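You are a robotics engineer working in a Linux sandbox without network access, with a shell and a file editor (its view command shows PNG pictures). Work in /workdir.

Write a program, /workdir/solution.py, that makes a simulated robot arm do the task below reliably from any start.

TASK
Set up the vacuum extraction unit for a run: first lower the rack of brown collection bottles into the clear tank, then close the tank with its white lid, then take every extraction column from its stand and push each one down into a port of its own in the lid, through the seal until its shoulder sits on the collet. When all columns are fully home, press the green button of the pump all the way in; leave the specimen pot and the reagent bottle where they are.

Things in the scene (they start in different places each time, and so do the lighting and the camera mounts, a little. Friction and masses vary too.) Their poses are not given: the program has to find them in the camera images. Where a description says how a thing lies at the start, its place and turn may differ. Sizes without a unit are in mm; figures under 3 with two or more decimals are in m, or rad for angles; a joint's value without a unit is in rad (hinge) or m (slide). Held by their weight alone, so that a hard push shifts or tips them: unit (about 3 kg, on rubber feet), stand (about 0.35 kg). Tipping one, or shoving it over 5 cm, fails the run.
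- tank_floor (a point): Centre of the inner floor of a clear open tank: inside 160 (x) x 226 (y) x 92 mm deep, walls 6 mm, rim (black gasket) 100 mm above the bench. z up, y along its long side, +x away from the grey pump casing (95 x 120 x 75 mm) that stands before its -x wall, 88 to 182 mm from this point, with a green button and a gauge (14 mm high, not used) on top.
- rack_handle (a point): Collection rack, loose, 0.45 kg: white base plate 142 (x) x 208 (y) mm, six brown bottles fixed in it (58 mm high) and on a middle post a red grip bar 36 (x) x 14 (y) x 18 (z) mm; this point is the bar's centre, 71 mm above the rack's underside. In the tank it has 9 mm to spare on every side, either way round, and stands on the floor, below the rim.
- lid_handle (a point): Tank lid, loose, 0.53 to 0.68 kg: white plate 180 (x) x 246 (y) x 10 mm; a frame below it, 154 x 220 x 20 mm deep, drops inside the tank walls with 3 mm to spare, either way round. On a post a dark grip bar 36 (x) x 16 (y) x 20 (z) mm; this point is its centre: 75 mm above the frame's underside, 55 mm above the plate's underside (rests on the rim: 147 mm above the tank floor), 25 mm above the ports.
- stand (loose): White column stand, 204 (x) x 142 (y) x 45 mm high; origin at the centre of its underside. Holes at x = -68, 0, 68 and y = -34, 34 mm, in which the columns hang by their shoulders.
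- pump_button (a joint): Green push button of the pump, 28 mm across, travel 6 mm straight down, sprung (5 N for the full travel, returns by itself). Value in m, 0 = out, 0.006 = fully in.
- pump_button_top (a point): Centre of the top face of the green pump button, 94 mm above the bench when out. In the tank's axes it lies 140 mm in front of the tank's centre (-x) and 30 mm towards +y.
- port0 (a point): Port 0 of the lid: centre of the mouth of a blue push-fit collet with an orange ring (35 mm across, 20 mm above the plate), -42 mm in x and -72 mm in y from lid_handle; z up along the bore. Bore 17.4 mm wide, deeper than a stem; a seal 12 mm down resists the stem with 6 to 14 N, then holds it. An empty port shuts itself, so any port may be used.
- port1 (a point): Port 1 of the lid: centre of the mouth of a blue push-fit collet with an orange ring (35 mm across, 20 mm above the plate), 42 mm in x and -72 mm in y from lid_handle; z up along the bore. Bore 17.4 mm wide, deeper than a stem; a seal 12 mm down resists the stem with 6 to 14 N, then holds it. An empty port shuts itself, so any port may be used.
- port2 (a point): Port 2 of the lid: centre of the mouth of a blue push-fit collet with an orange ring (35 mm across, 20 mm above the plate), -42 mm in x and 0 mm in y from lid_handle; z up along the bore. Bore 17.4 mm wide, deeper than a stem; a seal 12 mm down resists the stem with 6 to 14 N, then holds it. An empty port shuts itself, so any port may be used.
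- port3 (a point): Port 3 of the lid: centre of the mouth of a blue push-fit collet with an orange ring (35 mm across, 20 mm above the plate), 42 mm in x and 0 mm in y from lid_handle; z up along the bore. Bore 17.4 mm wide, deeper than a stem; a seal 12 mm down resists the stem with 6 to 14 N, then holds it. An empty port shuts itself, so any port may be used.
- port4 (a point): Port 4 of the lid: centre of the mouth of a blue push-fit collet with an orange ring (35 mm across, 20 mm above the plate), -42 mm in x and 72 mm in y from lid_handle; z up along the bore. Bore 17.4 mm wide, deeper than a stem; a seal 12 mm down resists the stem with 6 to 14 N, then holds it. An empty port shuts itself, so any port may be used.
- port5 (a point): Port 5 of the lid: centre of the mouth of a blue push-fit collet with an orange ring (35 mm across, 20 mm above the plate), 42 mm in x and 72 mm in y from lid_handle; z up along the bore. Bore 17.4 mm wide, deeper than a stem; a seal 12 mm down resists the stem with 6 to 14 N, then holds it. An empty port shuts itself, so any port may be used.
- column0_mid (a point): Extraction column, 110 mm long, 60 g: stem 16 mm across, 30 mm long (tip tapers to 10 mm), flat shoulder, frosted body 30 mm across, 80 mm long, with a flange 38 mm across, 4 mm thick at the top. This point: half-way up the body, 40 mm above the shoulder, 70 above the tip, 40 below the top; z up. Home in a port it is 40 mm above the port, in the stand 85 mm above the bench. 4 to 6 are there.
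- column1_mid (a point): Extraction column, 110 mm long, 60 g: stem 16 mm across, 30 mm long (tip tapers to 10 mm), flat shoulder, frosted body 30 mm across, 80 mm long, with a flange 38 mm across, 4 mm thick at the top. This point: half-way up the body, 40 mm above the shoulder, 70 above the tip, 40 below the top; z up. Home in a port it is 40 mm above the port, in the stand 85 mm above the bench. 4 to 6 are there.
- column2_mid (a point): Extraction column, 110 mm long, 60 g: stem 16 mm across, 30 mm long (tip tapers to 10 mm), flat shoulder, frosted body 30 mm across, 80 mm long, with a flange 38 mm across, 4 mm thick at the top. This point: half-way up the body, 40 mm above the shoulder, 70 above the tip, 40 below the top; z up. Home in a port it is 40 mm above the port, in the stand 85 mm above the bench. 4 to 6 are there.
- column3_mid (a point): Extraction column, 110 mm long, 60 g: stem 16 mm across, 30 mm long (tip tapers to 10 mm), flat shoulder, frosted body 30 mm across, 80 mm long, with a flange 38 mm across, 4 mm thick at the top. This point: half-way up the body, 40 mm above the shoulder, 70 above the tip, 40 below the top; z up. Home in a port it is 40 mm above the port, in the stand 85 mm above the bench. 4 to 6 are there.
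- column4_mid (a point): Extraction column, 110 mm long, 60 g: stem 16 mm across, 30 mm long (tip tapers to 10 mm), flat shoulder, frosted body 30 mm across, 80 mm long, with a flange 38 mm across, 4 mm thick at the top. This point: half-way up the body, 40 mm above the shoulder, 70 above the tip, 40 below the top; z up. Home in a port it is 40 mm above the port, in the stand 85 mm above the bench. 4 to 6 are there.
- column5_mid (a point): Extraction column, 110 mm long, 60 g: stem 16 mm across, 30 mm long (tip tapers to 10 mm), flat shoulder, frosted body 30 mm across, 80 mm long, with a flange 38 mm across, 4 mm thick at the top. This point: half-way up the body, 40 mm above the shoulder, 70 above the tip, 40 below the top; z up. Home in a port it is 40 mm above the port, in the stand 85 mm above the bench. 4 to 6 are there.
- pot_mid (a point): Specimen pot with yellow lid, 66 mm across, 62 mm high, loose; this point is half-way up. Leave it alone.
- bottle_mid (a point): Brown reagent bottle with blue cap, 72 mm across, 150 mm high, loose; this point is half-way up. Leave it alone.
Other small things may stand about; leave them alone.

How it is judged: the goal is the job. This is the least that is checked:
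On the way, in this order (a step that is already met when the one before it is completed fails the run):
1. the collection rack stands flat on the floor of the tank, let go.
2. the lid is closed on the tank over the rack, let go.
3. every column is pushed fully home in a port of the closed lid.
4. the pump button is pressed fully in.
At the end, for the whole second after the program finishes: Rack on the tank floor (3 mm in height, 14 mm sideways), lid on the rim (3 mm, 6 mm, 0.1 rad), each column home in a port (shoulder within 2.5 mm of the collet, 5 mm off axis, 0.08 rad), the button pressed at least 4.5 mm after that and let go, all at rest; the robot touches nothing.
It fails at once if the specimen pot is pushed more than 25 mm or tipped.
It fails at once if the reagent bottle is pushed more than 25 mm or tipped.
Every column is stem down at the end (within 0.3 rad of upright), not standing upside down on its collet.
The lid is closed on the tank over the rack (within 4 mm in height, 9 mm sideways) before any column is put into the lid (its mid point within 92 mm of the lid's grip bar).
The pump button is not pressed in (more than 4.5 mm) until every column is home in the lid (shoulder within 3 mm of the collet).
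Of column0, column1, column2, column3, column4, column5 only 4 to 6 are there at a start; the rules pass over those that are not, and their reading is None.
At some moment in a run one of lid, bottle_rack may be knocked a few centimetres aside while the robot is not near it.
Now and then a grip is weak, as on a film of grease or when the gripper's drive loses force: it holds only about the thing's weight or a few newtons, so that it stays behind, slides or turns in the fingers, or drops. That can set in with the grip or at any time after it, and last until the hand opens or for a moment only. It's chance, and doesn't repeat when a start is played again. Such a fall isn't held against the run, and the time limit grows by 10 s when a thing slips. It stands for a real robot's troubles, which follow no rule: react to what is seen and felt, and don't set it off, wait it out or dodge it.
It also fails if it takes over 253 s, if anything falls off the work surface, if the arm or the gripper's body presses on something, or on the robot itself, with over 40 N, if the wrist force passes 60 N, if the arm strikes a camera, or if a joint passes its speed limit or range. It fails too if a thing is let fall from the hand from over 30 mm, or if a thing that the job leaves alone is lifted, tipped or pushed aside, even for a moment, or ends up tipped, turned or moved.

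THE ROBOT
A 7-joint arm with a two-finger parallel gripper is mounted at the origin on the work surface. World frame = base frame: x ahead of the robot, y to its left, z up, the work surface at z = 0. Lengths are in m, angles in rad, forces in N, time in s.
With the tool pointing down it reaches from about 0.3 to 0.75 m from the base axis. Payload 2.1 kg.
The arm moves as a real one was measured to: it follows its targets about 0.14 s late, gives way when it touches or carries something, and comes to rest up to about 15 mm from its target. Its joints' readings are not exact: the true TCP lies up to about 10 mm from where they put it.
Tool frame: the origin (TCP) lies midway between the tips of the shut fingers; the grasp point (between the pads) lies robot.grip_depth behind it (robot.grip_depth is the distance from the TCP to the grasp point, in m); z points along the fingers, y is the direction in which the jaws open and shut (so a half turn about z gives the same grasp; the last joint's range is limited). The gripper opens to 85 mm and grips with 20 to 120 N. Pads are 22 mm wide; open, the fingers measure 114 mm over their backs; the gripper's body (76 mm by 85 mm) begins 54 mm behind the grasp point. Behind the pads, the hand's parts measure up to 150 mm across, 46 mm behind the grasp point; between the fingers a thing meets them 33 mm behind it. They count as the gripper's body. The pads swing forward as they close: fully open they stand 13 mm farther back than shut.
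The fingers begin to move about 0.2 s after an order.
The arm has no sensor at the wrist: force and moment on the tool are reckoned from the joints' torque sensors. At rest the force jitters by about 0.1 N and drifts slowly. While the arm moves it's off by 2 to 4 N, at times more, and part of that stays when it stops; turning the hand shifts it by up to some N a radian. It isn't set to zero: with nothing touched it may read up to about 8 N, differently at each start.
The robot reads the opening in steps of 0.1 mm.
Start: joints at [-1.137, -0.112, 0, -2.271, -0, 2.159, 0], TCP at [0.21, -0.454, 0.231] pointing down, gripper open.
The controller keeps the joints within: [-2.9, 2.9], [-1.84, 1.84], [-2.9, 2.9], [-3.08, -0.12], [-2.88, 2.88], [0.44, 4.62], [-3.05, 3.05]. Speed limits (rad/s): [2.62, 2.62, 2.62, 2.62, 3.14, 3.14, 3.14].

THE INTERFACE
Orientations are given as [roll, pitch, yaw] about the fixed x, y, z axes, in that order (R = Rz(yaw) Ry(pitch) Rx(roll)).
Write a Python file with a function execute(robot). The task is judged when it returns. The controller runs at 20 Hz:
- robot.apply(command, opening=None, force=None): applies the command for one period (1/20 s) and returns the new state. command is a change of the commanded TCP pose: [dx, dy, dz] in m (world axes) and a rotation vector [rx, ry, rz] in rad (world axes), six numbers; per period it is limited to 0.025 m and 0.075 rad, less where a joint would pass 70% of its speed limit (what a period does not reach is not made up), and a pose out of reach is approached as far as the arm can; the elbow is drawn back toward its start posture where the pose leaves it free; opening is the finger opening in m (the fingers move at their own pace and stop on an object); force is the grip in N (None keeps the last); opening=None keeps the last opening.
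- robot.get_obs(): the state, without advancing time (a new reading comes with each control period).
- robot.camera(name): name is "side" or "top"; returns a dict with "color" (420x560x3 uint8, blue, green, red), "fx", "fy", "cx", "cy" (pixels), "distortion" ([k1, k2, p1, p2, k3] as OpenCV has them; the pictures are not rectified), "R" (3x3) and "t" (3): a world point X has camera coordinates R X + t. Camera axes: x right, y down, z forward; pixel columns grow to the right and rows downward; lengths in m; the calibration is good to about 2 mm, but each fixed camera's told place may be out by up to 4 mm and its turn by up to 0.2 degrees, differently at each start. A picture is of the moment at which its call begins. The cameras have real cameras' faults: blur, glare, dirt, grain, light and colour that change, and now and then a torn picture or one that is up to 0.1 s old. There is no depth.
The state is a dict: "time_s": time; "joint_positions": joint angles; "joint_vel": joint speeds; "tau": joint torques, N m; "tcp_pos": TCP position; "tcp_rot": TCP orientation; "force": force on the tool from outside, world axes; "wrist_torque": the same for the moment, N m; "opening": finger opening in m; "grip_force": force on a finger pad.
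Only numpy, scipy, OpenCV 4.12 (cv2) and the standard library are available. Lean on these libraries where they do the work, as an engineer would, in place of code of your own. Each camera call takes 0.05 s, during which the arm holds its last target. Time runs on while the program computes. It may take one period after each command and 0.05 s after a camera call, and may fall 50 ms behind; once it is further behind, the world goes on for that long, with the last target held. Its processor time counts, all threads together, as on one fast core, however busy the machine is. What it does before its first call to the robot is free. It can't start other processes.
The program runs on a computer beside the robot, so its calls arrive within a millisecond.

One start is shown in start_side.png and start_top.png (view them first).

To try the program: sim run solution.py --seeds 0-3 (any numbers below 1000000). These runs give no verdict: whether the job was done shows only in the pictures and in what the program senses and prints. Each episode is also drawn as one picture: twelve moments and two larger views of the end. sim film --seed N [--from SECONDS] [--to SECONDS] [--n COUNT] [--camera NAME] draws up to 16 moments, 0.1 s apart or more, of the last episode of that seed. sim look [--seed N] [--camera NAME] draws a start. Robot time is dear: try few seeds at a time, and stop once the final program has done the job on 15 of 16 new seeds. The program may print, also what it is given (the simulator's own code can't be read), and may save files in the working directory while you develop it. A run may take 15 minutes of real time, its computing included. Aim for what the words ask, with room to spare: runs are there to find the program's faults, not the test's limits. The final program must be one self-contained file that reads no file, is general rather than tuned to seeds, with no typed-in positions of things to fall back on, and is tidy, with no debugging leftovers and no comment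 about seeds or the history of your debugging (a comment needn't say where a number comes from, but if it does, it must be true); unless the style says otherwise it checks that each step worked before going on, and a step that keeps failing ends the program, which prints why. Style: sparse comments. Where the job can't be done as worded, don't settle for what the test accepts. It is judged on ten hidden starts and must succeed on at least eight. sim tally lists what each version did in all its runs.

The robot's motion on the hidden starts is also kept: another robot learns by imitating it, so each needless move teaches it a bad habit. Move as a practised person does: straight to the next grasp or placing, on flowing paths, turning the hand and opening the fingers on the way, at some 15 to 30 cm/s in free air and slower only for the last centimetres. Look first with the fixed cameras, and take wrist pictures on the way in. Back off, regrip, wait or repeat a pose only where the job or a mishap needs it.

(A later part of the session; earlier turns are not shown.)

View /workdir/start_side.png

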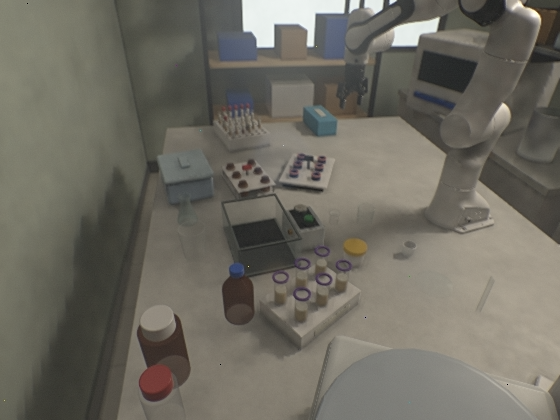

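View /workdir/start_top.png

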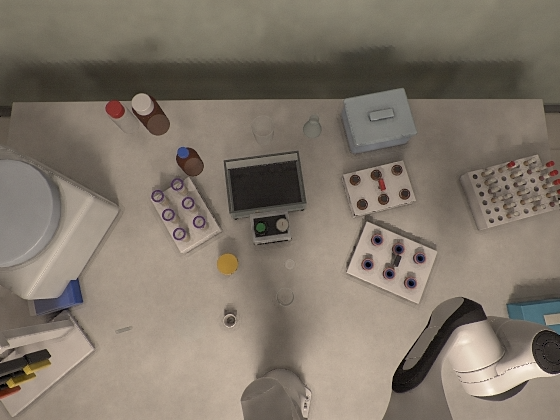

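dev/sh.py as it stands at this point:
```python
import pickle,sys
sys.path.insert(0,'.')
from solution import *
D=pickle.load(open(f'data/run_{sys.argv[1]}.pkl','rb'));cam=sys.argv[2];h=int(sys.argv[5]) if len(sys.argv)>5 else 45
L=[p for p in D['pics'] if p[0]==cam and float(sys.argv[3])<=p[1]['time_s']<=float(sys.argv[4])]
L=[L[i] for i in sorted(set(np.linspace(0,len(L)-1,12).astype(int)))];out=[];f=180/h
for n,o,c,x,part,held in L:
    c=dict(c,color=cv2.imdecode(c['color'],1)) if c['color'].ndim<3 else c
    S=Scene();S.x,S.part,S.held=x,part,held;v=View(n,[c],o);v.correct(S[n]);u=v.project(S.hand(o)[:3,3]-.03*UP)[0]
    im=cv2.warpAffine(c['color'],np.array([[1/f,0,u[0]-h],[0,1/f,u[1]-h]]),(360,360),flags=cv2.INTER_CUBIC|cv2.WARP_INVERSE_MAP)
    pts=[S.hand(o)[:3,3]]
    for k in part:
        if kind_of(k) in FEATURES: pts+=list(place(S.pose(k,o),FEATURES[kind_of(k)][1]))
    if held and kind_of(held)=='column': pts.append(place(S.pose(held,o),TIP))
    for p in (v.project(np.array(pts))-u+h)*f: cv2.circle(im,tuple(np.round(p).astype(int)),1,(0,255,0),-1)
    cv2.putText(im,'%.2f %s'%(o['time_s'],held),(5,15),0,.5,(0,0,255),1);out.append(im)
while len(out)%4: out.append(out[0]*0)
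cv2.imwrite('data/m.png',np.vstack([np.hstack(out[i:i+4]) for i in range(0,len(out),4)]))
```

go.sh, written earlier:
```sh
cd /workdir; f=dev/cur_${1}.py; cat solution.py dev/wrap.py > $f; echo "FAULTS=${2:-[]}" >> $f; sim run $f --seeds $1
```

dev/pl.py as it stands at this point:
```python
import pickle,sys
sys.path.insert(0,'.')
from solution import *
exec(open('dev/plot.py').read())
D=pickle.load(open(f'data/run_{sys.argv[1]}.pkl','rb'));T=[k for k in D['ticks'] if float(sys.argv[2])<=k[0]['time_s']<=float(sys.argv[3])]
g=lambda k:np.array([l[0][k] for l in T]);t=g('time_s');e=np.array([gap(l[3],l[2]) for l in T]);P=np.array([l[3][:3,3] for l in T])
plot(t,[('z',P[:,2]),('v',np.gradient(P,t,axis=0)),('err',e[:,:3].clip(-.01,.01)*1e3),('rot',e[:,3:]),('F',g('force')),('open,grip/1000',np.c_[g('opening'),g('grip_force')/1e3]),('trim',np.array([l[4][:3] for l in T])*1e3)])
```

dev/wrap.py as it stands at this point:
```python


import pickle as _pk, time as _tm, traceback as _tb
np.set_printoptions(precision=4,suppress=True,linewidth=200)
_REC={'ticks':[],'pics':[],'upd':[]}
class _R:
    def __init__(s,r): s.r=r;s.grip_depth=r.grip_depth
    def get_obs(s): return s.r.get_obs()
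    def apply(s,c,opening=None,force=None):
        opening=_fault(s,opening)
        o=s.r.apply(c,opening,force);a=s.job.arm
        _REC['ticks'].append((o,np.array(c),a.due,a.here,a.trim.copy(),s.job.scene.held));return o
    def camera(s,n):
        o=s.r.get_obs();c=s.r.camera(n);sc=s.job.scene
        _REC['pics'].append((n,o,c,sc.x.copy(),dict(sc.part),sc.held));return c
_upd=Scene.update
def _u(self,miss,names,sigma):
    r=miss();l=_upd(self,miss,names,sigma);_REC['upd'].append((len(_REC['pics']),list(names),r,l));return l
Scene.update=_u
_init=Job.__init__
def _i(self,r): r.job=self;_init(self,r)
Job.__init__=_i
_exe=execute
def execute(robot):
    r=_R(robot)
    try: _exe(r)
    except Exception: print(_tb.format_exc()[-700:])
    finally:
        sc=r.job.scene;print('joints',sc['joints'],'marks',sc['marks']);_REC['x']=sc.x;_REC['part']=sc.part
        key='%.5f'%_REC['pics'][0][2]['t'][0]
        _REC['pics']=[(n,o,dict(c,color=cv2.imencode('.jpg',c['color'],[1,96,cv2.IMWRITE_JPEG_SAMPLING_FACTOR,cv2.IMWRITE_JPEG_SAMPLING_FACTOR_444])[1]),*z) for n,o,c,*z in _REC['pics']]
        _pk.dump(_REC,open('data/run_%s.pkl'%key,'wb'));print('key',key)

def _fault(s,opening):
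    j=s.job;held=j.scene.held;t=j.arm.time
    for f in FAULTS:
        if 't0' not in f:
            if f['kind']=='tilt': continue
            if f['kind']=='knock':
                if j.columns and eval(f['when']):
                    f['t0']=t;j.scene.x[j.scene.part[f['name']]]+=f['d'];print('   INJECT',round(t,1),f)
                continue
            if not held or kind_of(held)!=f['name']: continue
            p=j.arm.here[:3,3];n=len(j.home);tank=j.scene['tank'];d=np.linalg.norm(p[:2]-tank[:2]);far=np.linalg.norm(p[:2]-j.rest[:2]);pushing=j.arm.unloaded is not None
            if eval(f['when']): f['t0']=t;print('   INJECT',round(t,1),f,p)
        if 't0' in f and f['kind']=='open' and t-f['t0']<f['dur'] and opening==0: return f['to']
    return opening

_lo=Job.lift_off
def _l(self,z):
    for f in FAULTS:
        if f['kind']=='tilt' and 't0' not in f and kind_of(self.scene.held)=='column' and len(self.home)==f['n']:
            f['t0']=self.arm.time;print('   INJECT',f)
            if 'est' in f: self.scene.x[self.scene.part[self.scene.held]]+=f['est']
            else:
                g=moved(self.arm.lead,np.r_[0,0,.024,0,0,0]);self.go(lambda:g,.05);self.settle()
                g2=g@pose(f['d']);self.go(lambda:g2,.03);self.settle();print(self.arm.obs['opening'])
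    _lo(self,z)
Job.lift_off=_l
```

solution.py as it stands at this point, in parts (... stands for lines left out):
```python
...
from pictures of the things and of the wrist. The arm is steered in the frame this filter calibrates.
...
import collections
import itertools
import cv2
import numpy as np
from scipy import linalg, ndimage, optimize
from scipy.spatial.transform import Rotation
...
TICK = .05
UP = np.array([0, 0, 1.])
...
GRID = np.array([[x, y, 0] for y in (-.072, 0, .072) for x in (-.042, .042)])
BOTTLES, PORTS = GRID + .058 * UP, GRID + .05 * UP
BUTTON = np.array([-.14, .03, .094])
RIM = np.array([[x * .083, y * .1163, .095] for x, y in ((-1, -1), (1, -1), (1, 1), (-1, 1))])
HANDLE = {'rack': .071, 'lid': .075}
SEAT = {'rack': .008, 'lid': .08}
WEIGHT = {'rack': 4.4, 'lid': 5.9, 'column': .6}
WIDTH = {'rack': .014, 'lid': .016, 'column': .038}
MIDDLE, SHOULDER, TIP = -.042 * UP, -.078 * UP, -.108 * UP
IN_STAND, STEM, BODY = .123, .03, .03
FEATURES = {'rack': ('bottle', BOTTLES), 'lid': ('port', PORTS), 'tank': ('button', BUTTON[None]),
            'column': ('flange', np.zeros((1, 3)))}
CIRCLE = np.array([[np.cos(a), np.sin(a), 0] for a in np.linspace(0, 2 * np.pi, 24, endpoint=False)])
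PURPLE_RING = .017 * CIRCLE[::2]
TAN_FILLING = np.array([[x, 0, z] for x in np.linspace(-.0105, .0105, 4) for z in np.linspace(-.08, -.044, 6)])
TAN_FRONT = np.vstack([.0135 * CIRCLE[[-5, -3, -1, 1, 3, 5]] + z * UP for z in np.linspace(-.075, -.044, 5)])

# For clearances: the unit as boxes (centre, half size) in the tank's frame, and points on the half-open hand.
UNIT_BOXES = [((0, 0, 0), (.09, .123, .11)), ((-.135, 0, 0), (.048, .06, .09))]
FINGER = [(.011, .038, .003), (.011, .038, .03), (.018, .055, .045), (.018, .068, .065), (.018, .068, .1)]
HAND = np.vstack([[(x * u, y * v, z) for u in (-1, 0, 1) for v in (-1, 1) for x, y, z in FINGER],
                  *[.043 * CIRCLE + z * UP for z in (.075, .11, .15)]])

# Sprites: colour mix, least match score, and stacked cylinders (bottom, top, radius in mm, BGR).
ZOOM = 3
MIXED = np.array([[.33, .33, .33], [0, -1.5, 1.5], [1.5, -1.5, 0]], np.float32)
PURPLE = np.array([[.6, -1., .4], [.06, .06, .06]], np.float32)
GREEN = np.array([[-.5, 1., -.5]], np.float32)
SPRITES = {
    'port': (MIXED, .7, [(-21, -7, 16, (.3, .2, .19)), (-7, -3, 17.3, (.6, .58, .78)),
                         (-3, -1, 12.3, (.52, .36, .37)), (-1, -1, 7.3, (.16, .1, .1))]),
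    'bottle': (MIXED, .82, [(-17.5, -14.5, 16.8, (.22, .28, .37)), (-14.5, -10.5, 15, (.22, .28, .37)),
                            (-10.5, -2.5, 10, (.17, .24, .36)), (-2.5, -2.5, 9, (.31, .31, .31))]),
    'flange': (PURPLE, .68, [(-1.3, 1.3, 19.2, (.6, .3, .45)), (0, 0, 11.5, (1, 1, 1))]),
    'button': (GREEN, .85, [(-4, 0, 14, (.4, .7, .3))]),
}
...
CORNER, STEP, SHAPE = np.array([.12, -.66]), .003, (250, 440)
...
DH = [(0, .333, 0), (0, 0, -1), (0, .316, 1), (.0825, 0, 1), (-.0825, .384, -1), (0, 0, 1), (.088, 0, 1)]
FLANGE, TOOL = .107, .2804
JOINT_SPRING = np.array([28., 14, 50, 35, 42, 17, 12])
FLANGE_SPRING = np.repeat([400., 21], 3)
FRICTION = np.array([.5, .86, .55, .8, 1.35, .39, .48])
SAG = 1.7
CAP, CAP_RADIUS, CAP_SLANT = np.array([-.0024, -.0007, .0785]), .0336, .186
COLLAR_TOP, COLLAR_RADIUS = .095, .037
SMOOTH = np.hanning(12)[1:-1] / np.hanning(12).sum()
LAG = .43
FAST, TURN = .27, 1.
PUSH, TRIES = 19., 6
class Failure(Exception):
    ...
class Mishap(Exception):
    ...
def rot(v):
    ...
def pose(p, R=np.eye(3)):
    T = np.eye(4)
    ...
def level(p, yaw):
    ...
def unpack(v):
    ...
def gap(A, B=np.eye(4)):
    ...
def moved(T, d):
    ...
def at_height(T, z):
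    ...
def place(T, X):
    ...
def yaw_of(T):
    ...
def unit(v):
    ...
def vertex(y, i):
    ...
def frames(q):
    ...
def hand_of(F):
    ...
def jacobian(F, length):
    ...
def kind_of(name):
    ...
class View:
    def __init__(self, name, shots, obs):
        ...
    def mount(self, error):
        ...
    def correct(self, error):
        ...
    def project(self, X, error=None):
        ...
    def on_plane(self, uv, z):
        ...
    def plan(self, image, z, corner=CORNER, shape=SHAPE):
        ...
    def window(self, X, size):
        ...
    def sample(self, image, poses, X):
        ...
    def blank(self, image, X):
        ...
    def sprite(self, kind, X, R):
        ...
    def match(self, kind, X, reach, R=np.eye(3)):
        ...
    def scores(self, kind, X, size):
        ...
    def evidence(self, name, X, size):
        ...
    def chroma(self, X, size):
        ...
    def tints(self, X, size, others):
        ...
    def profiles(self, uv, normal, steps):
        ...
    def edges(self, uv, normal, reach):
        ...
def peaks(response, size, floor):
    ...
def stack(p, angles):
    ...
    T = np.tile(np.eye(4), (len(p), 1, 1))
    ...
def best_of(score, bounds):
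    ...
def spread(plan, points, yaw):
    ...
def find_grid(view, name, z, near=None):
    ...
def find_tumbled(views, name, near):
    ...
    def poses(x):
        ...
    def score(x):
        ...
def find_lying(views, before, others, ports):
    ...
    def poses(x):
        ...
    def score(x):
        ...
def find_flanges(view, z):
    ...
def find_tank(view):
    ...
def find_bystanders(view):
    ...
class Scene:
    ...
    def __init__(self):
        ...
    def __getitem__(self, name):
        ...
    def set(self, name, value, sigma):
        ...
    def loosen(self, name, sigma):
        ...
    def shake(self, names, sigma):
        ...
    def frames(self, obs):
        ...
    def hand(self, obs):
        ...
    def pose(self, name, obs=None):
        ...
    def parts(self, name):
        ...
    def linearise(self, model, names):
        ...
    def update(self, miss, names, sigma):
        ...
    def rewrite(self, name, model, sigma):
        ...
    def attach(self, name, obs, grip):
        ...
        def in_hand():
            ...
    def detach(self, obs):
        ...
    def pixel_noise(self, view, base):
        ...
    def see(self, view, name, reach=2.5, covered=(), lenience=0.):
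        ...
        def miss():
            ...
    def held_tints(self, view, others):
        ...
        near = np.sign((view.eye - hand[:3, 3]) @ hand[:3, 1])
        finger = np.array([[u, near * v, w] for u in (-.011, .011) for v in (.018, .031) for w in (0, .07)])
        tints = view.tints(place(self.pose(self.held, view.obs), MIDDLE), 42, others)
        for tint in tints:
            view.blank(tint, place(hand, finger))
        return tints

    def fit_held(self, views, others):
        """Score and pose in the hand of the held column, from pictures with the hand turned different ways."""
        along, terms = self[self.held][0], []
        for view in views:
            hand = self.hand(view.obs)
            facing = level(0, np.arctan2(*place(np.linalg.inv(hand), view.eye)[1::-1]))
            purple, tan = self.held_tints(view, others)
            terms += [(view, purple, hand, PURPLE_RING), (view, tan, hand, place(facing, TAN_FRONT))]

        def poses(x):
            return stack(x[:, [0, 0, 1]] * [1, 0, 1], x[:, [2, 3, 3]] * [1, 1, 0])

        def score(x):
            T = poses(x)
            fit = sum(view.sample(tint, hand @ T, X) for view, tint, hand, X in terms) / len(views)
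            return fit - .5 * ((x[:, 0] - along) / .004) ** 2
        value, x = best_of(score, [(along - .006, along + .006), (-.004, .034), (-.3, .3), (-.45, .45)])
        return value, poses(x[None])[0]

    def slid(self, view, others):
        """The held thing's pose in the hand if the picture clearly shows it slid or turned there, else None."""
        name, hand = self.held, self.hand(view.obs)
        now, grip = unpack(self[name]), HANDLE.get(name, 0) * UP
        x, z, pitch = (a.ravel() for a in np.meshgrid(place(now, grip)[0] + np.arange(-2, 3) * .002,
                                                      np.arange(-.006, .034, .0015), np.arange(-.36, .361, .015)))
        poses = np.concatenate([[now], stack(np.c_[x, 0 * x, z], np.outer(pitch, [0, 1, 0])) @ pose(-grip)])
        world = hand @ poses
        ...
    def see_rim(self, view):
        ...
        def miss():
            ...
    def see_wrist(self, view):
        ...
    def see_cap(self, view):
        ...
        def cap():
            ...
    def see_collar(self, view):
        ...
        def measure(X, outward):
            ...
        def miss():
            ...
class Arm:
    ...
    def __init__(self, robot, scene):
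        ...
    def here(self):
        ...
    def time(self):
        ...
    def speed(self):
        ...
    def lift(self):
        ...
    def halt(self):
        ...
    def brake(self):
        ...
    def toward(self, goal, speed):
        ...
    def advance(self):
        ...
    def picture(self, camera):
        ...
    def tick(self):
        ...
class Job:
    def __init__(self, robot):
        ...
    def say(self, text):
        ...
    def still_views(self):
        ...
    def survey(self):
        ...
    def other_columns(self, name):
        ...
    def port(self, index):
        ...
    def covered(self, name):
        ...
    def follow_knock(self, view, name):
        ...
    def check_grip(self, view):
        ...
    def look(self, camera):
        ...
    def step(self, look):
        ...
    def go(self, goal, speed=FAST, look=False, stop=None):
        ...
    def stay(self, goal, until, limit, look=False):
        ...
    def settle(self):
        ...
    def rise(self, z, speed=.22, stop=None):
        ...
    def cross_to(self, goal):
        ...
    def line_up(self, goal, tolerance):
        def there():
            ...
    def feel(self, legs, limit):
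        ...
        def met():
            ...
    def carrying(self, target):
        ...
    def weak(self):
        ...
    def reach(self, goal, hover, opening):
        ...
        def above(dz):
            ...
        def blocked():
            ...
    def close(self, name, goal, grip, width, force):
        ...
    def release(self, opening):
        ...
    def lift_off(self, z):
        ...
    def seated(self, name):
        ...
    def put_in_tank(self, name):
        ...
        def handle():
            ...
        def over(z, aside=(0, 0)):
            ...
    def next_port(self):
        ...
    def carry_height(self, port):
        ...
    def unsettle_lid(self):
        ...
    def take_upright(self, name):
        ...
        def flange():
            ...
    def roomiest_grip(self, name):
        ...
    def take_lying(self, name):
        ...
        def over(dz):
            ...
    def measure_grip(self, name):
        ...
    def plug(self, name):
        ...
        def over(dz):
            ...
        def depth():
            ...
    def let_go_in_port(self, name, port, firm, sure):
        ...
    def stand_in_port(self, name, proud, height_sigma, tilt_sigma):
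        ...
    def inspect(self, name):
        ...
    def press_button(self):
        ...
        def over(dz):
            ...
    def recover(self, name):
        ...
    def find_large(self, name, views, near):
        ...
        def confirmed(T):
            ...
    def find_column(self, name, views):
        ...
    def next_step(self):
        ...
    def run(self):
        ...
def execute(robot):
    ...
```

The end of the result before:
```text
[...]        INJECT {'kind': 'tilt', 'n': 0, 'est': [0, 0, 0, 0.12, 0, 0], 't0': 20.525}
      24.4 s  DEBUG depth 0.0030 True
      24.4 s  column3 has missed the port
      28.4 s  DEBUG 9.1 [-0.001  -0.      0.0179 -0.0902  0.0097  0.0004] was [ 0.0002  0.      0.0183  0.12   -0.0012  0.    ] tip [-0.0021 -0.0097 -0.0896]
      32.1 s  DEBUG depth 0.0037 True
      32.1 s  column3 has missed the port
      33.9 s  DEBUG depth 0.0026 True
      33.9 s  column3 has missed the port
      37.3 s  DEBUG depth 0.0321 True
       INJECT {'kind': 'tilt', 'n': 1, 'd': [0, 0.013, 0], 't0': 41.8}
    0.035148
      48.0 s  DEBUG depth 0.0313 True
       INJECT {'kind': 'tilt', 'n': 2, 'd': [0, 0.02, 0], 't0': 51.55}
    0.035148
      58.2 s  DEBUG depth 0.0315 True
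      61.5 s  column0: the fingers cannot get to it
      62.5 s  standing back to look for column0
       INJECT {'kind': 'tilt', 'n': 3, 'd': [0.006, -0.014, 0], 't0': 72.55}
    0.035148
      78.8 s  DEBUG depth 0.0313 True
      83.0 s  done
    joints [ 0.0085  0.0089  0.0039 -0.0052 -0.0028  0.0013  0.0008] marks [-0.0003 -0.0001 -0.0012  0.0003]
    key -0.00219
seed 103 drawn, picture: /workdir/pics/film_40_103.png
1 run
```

```bash
cd /workdir && python3 dev/sh.py -0.00219 side 25 28.6 32;  python3 dev/pl.py -0.00219 23 38
```

View /workdir/data/m.png

View /workdir/data/l.png

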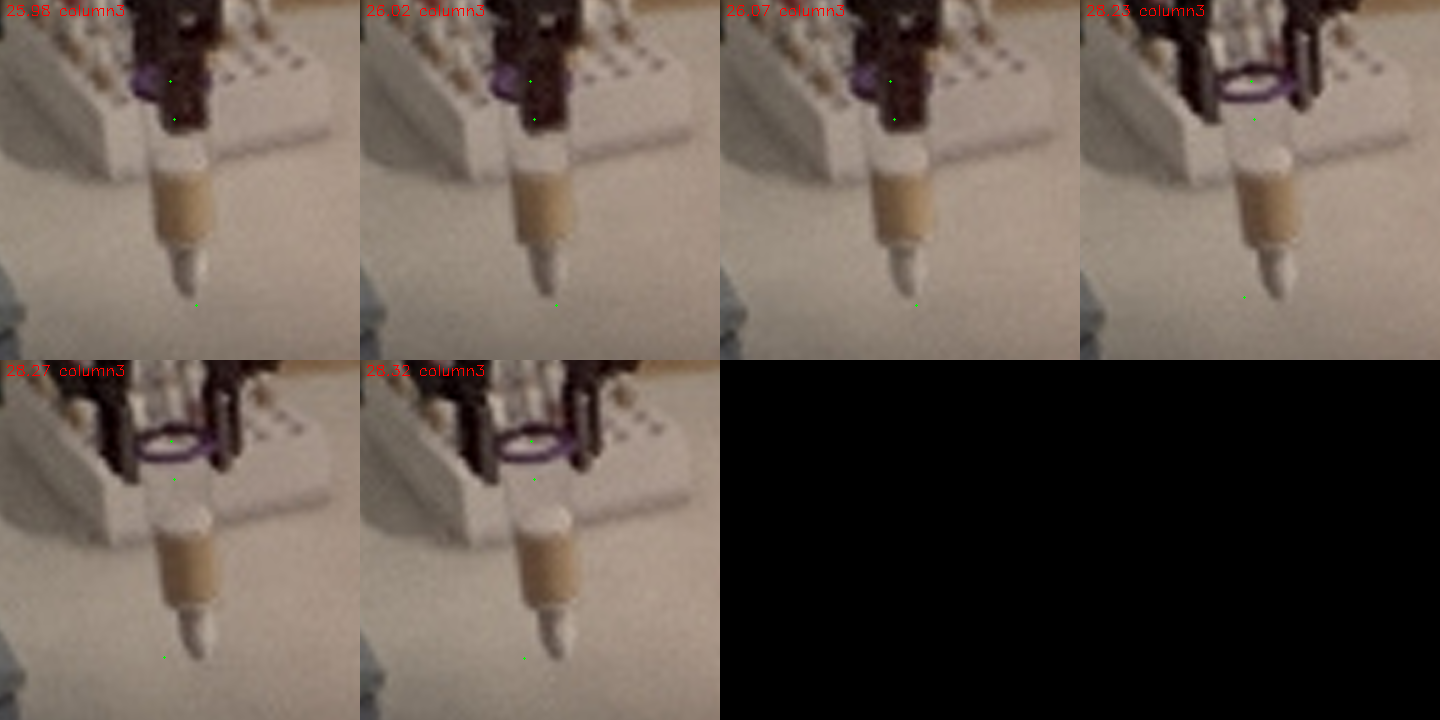

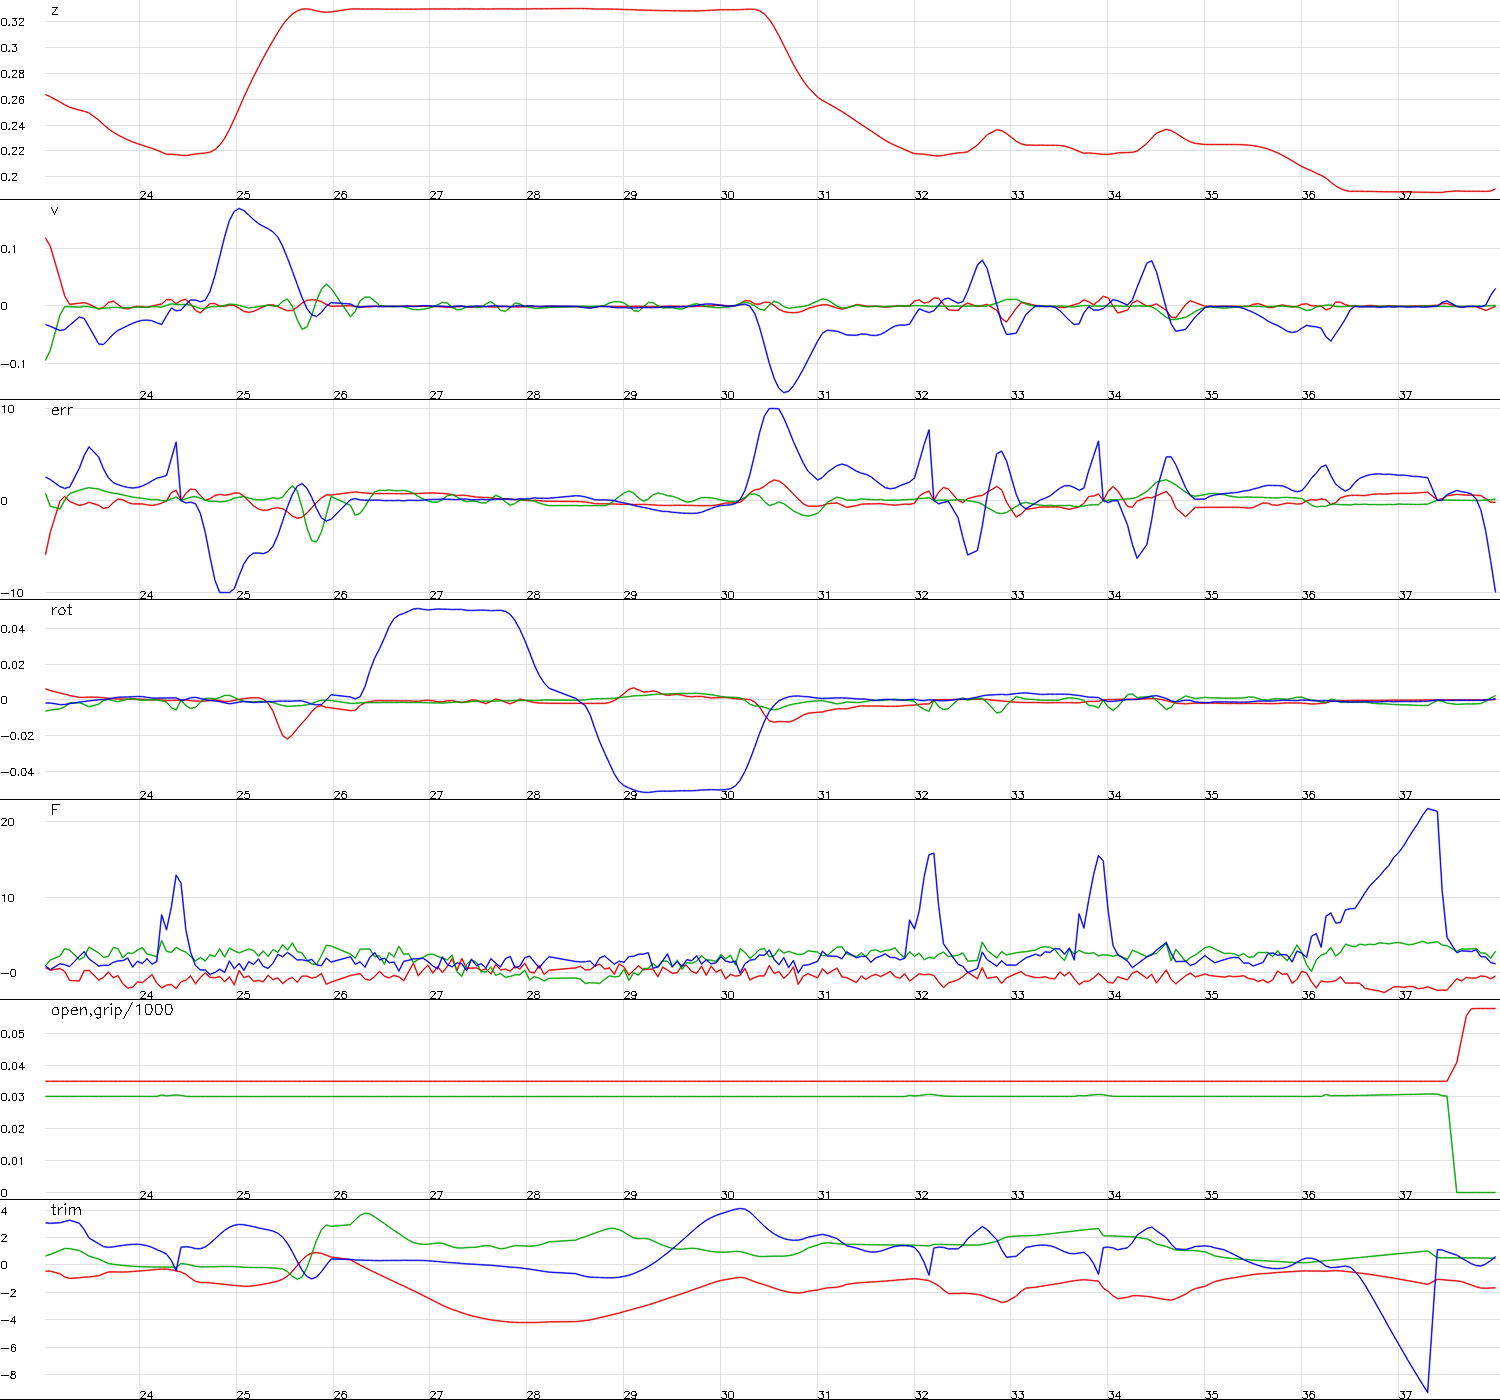

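```bash
cd /workdir && python3 - <<'E'
import cv2,numpy as np
np.set_printoptions(precision=1,suppress=True)
def tiles(n):
    im=cv2.imread(f'pics/part_{n}_103.png').astype(np.float32)
    return [im[r*225:(r+1)*225,c*300:(c+1)*300] for r in range(4) for c in range(4)]
A,B=tiles(3),tiles(4)
for k in range(1,10):
    res=[]
    for j,T in enumerate((A,B)):
        t=cv2.resize(T[k],None,fx=8,fy=8,interpolation=cv2.INTER_CUBIC)
        if j==0:
            d=cv2.GaussianBlur((t.mean(2)<35).astype(np.float32),(0,0),25);d[:400]=0;d[:,:850]=0;d[:,1600:]=0;d[1200:]=0
            v,u=np.unravel_index(d.argmax(),d.shape); tm=t[v-60:v+170,u-90:u+90]
        s=cv2.matchTemplate(t[v-140:v+250,u-170:u+170],tm,cv2.TM_SQDIFF);p=np.array(cv2.minMaxLoc(s)[2])-80
        c=t[v+p[1]+100:v+p[1]+480,u+p[0]-80:u+p[0]+110]
        b,g,r=cv2.split(cv2.GaussianBlur(c,(0,0),7))
        m=np.minimum(b-g,1.6*(r-g)); y,x=np.unravel_index(m[:(230 if k<4 else 175 if k<5 else 120)].argmax(),m.shape)
        res.append((int(x),int(y),round(float(m[y,x]))))
    print(k,res)
E
cat > dev/t21.py <<'E'
import pickle,sys
sys.path.insert(0,'.')
from solution import *
np.set_printoptions(precision=4,suppress=True,linewidth=200)
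D=pickle.load(open(f'data/run_{sys.argv[1]}.pkl','rb'))
P=[p for p in D['pics'] if p[0]=='side' and p[5] and kind_of(p[5])=='column']
def S_(p):
    S=Scene();S.x,S.part,S.held=p[3].copy(),p[4],p[5];return S
i=0
while i<len(P):
    S=S_(P[i])
    if abs(yaw_of(S.hand(P[i][1]))-yaw_of(S.pose('lid')))>1.2:
        G=P[i-3:i+3];S=S_(G[-1]);V=[]
        for n,o,c,*_ in G:
            v=View(n,[dict(c,color=cv2.imdecode(c['color'],1))],o);v.correct(S[n]);V.append(v)
        others=[S.pose(k) for k in S.part if kind_of(k)=='column' and k!=S.held]
        import time;t=time.process_time()
        s,T=S.fit_held(V,others);print('%.1f %.1f'%(P[i][1]['time_s'],s),gap(T),'tip',place(T,TIP),'%.2fs'%(time.process_time()-t))
        out=[]
        for v in V[::3]:
            W=S.hand(v.obs)@T;u=v.project(place(W,MIDDLE))[0];h=30;f=6
            im=cv2.warpAffine((v.image*150).clip(0,255).astype(np.uint8),np.array([[1/f,0,u[0]-20],[0,1/f,u[1]-h]]),(240,360),flags=cv2.INTER_CUBIC|cv2.WARP_INVERSE_MAP)
            for p in (v.project(place(W,np.vstack([.019*CIRCLE,.015*CIRCLE+SHOULDER,.005*CIRCLE[::3]+TIP])))-u+[20,h])*f: cv2.circle(im,tuple(np.round(p).astype(int)),1,(0,255,0),-1)
            out.append(im)
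        O=globals().get('O',[])+out
        i+=3
    i+=1
cv2.imwrite('data/m.png',np.hstack(O))
E
python3 - <<'E'
s=open('/workdir/solution.py').read()
a=s.index("    def fit_held(");b=s.index("    def slid(")
s=s[:a]+'''    def fit_held(self, views, others):
        """Score and pose in the hand of the held column, from pictures with the hand turned different ways."""
        along, terms = self[self.held][0], []
        for view in views:
            hand = self.hand(view.obs)
            facing = level(0, np.arctan2(*place(np.linalg.inv(hand), view.eye)[1::-1]))
            purple, tan = self.held_tints(view, others)
            edges = np.sqrt(np.linalg.norm(cv2.Sobel(view.image, -1, 1, 0), axis=2))
            terms += [(view, hand, purple, PURPLE_RING), (view, hand, .4 * tan, TAN_FILLING @ facing[:3, :3].T),
                      (view, hand, edges, place(facing, OUTLINE))]

        def poses(x):
            return stack(x[:, [0, 0, 1]] * [1, 0, 1], x[:, [2, 3, 3]] * [1, 1, 0])

        def score(x):
            T = poses(x)
            fit = sum(view.sample(image, hand @ T, X) for view, hand, image, X in terms) / len(views)
            return fit - .5 * ((x[:, 0] - along) / .004) ** 2
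        value, x = best_of(score, [(along - .006, along + .006), (-.004, .034), (-.3, .3), (-.45, .45)])
        return value, poses(x[None])[0]

'''+s[b:]
s=s.replace("TAN_FILLING @ facing[:3, :3].T","place(facing, TAN_FRONT)")
s=s.replace('''np.linspace(-.075, -.044, 5)])
''','''np.linspace(-.075, -.044, 5)])
OUTLINE = np.array([[0, side * r, z] for side in (-1, 1)
                    for r, low, high in ((.0138, -.075, -.045), (.008, -.098, -.09)) for z in np.arange(low, high, .004)])
''')
open('/workdir/solution.py','w').write(s)
E
python3 dev/t21.py -0.00219
```

View /workdir/data/m.png

```text
1 [(83, 0, 3), (85, 0, 3)]
2 [(85, 0, 6), (86, 0, 5)]
3 [(179, 204, 7), (179, 200, 8)]
4 [(74, 116, 6), (74, 114, 7)]
5 [(68, 66, 7), (66, 68, 9)]
6 [(84, 98, 5), (78, 94, 5)]
7 [(99, 98, 3), (103, 93, 3)]
8 [(88, 109, 4), (95, 101, 3)]
9 [(88, 88, 8), (87, 90, 5)]
28.2 33.1 [-0.0006 -0.      0.0175 -0.0409  0.0005  0.    ] tip [-0.0007 -0.0044 -0.0904] 0.26s
```

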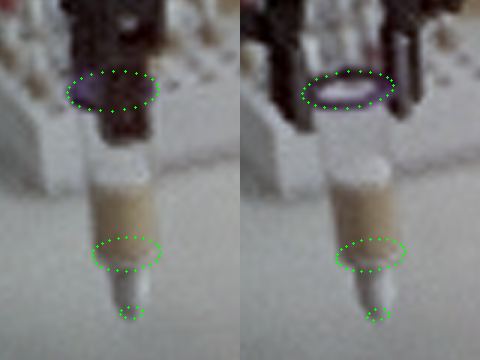

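```bash
cd /workdir && cat >> dev/wrap.py <<'E'
_cl=Job.close
def _c(self,name,goal,grip,width,force):
    for f in FAULTS:
        if f['kind']=='roll' and 't0' not in f and kind_of(name)=='column' and len(self.home)==f['n']:
            f['t0']=self.arm.time;print('   INJECT',f)
            g=goal@pose(.018*UP)@pose(0,rot(f['r']))@pose(-.018*UP);self.go(lambda:g,.05);self.stay(lambda:g,lambda:False,.8)
            _cl(self,name,g,grip,width,force);self.scene.x[self.scene.part[name][3:]]=0;print('   opening',self.arm.obs['opening']);return
    _cl(self,name,goal,grip,width,force)
Job.close=_c
E
sed -i "s/if f\['kind'\]=='tilt': continue/if f['kind'] in('tilt','roll'): continue/" dev/wrap.py
bash dev/go.sh 102 "[dict(kind='tilt',n=0,est=[0,0,0,-.12,0,0]),dict(kind='roll',n=1,r=[.13,0,0]),dict(kind='roll',n=2,r=[-.13,0,0]),dict(kind='roll',n=3,r=[.22,0,0]),dict(kind='roll',n=4,r=[-.22,.08,0]),dict(kind='tilt',n=5,est=[0,0,0,.23,0,0])]"
```

```text
seed 102: ran (123.22 s, 1.43 s of it while the program computed)
  peaks (forces smoothed over 0.04 s; joint_speed as a share of its limit): {'wrist_N': 24.55, 'joint_speed': 0.36}
  printed:
       INJECT {'kind': 'tilt', 'n': 0, 'est': [0, 0, 0, -0.12, 0, 0], 't0': 22.425}
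      26.1 s  DEBUG depth 0.0018 True
      26.1 s  column1 has missed the port
      29.9 s  DEBUG 38.3 [-0.0002 -0.      0.0168 -0.0198  0.0009  0.    ] was [-0.      0.      0.0183 -0.12   -0.0009  0.    ] tip [-0.0003 -0.0021 -0.0912]
      35.2 s  DEBUG depth 0.0327 True
       INJECT {'kind': 'roll', 'n': 1, 'r': [0.13, 0, 0], 't0': 38.25}
       opening 0.0348
      43.3 s  DEBUG depth 0.0015 True
      43.3 s  column3 has missed the port
      46.9 s  DEBUG 42.1 [ 0.0002  0.      0.0167 -0.1517  0.0002  0.    ] was [-0.0001 -0.      0.0178  0.      0.      0.    ] tip [ 0.0002 -0.0163 -0.09  ]
      52.1 s  DEBUG depth 0.0326 True
       INJECT {'kind': 'roll', 'n': 2, 'r': [-0.13, 0, 0], 't0': 55.0083}
       opening 0.034916
      59.6 s  DEBUG depth 0.0021 True
      59.6 s  column5 has missed the port
      63.2 s  DEBUG 41.2 [-0.0009 -0.      0.0191  0.1198  0.0003 -0.    ] was [-0.0005 -0.      0.0188  0.      0.      0.    ] tip [-0.001   0.0129 -0.0881]
      68.2 s  DEBUG depth 0.0310 True
       INJECT {'kind': 'roll', 'n': 3, 'r': [0.22, 0, 0], 't0': 71.3083}
       opening 0.034684
      76.9 s  DEBUG depth 0.0241 True
      76.9 s  column0 has missed the port
      80.7 s  DEBUG 41.2 [-0.0003 -0.      0.0173 -0.2229  0.0091  0.001 ] was [0.0001 0.     0.0176 0.     0.     0.    ] tip [-0.0012 -0.0239 -0.088 ]
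      85.0 s  DEBUG depth 0.0308 True
       INJECT {'kind': 'roll', 'n': 4, 'r': [-0.22, 0.08, 0], 't0': 87.9417}
       opening 0.034684
      93.4 s  DEBUG depth 0.0243 True
      93.4 s  column2 has missed the port
      97.1 s  DEBUG 39.5 [-0.0012 -0.      0.0175  0.1931 -0.0819  0.0079] was [-0.0009 -0.      0.0177  0.      0.      0.    ] tip [ 0.0075  0.0207 -0.0881]
     101.8 s  DEBUG depth 0.0311 True
       INJECT {'kind': 'tilt', 'n': 5, 'est': [0, 0, 0, 0.23, 0, 0], 't0': 104.9}
     109.0 s  DEBUG depth 0.0251 True
     109.0 s  column4 has missed the port
     113.1 s  DEBUG 40.2 [-0.0013 -0.      0.0187 -0.0177 -0.0086 -0.0001] was [-0.0007  0.      0.0178  0.23    0.0007  0.    ] tip [-0.0004 -0.0019 -0.0893]
     117.7 s  DEBUG depth 0.0305 True
     121.7 s  done
    joints [ 0.0024  0.0074  0.0067 -0.002   0.0002  0.0014 -0.0033] marks [ 0.0003  0.0003 -0.0034  0.0026]
    key -0.00766
seed 102 drawn, picture: /workdir/pics/film_41_102.png
1 run
```

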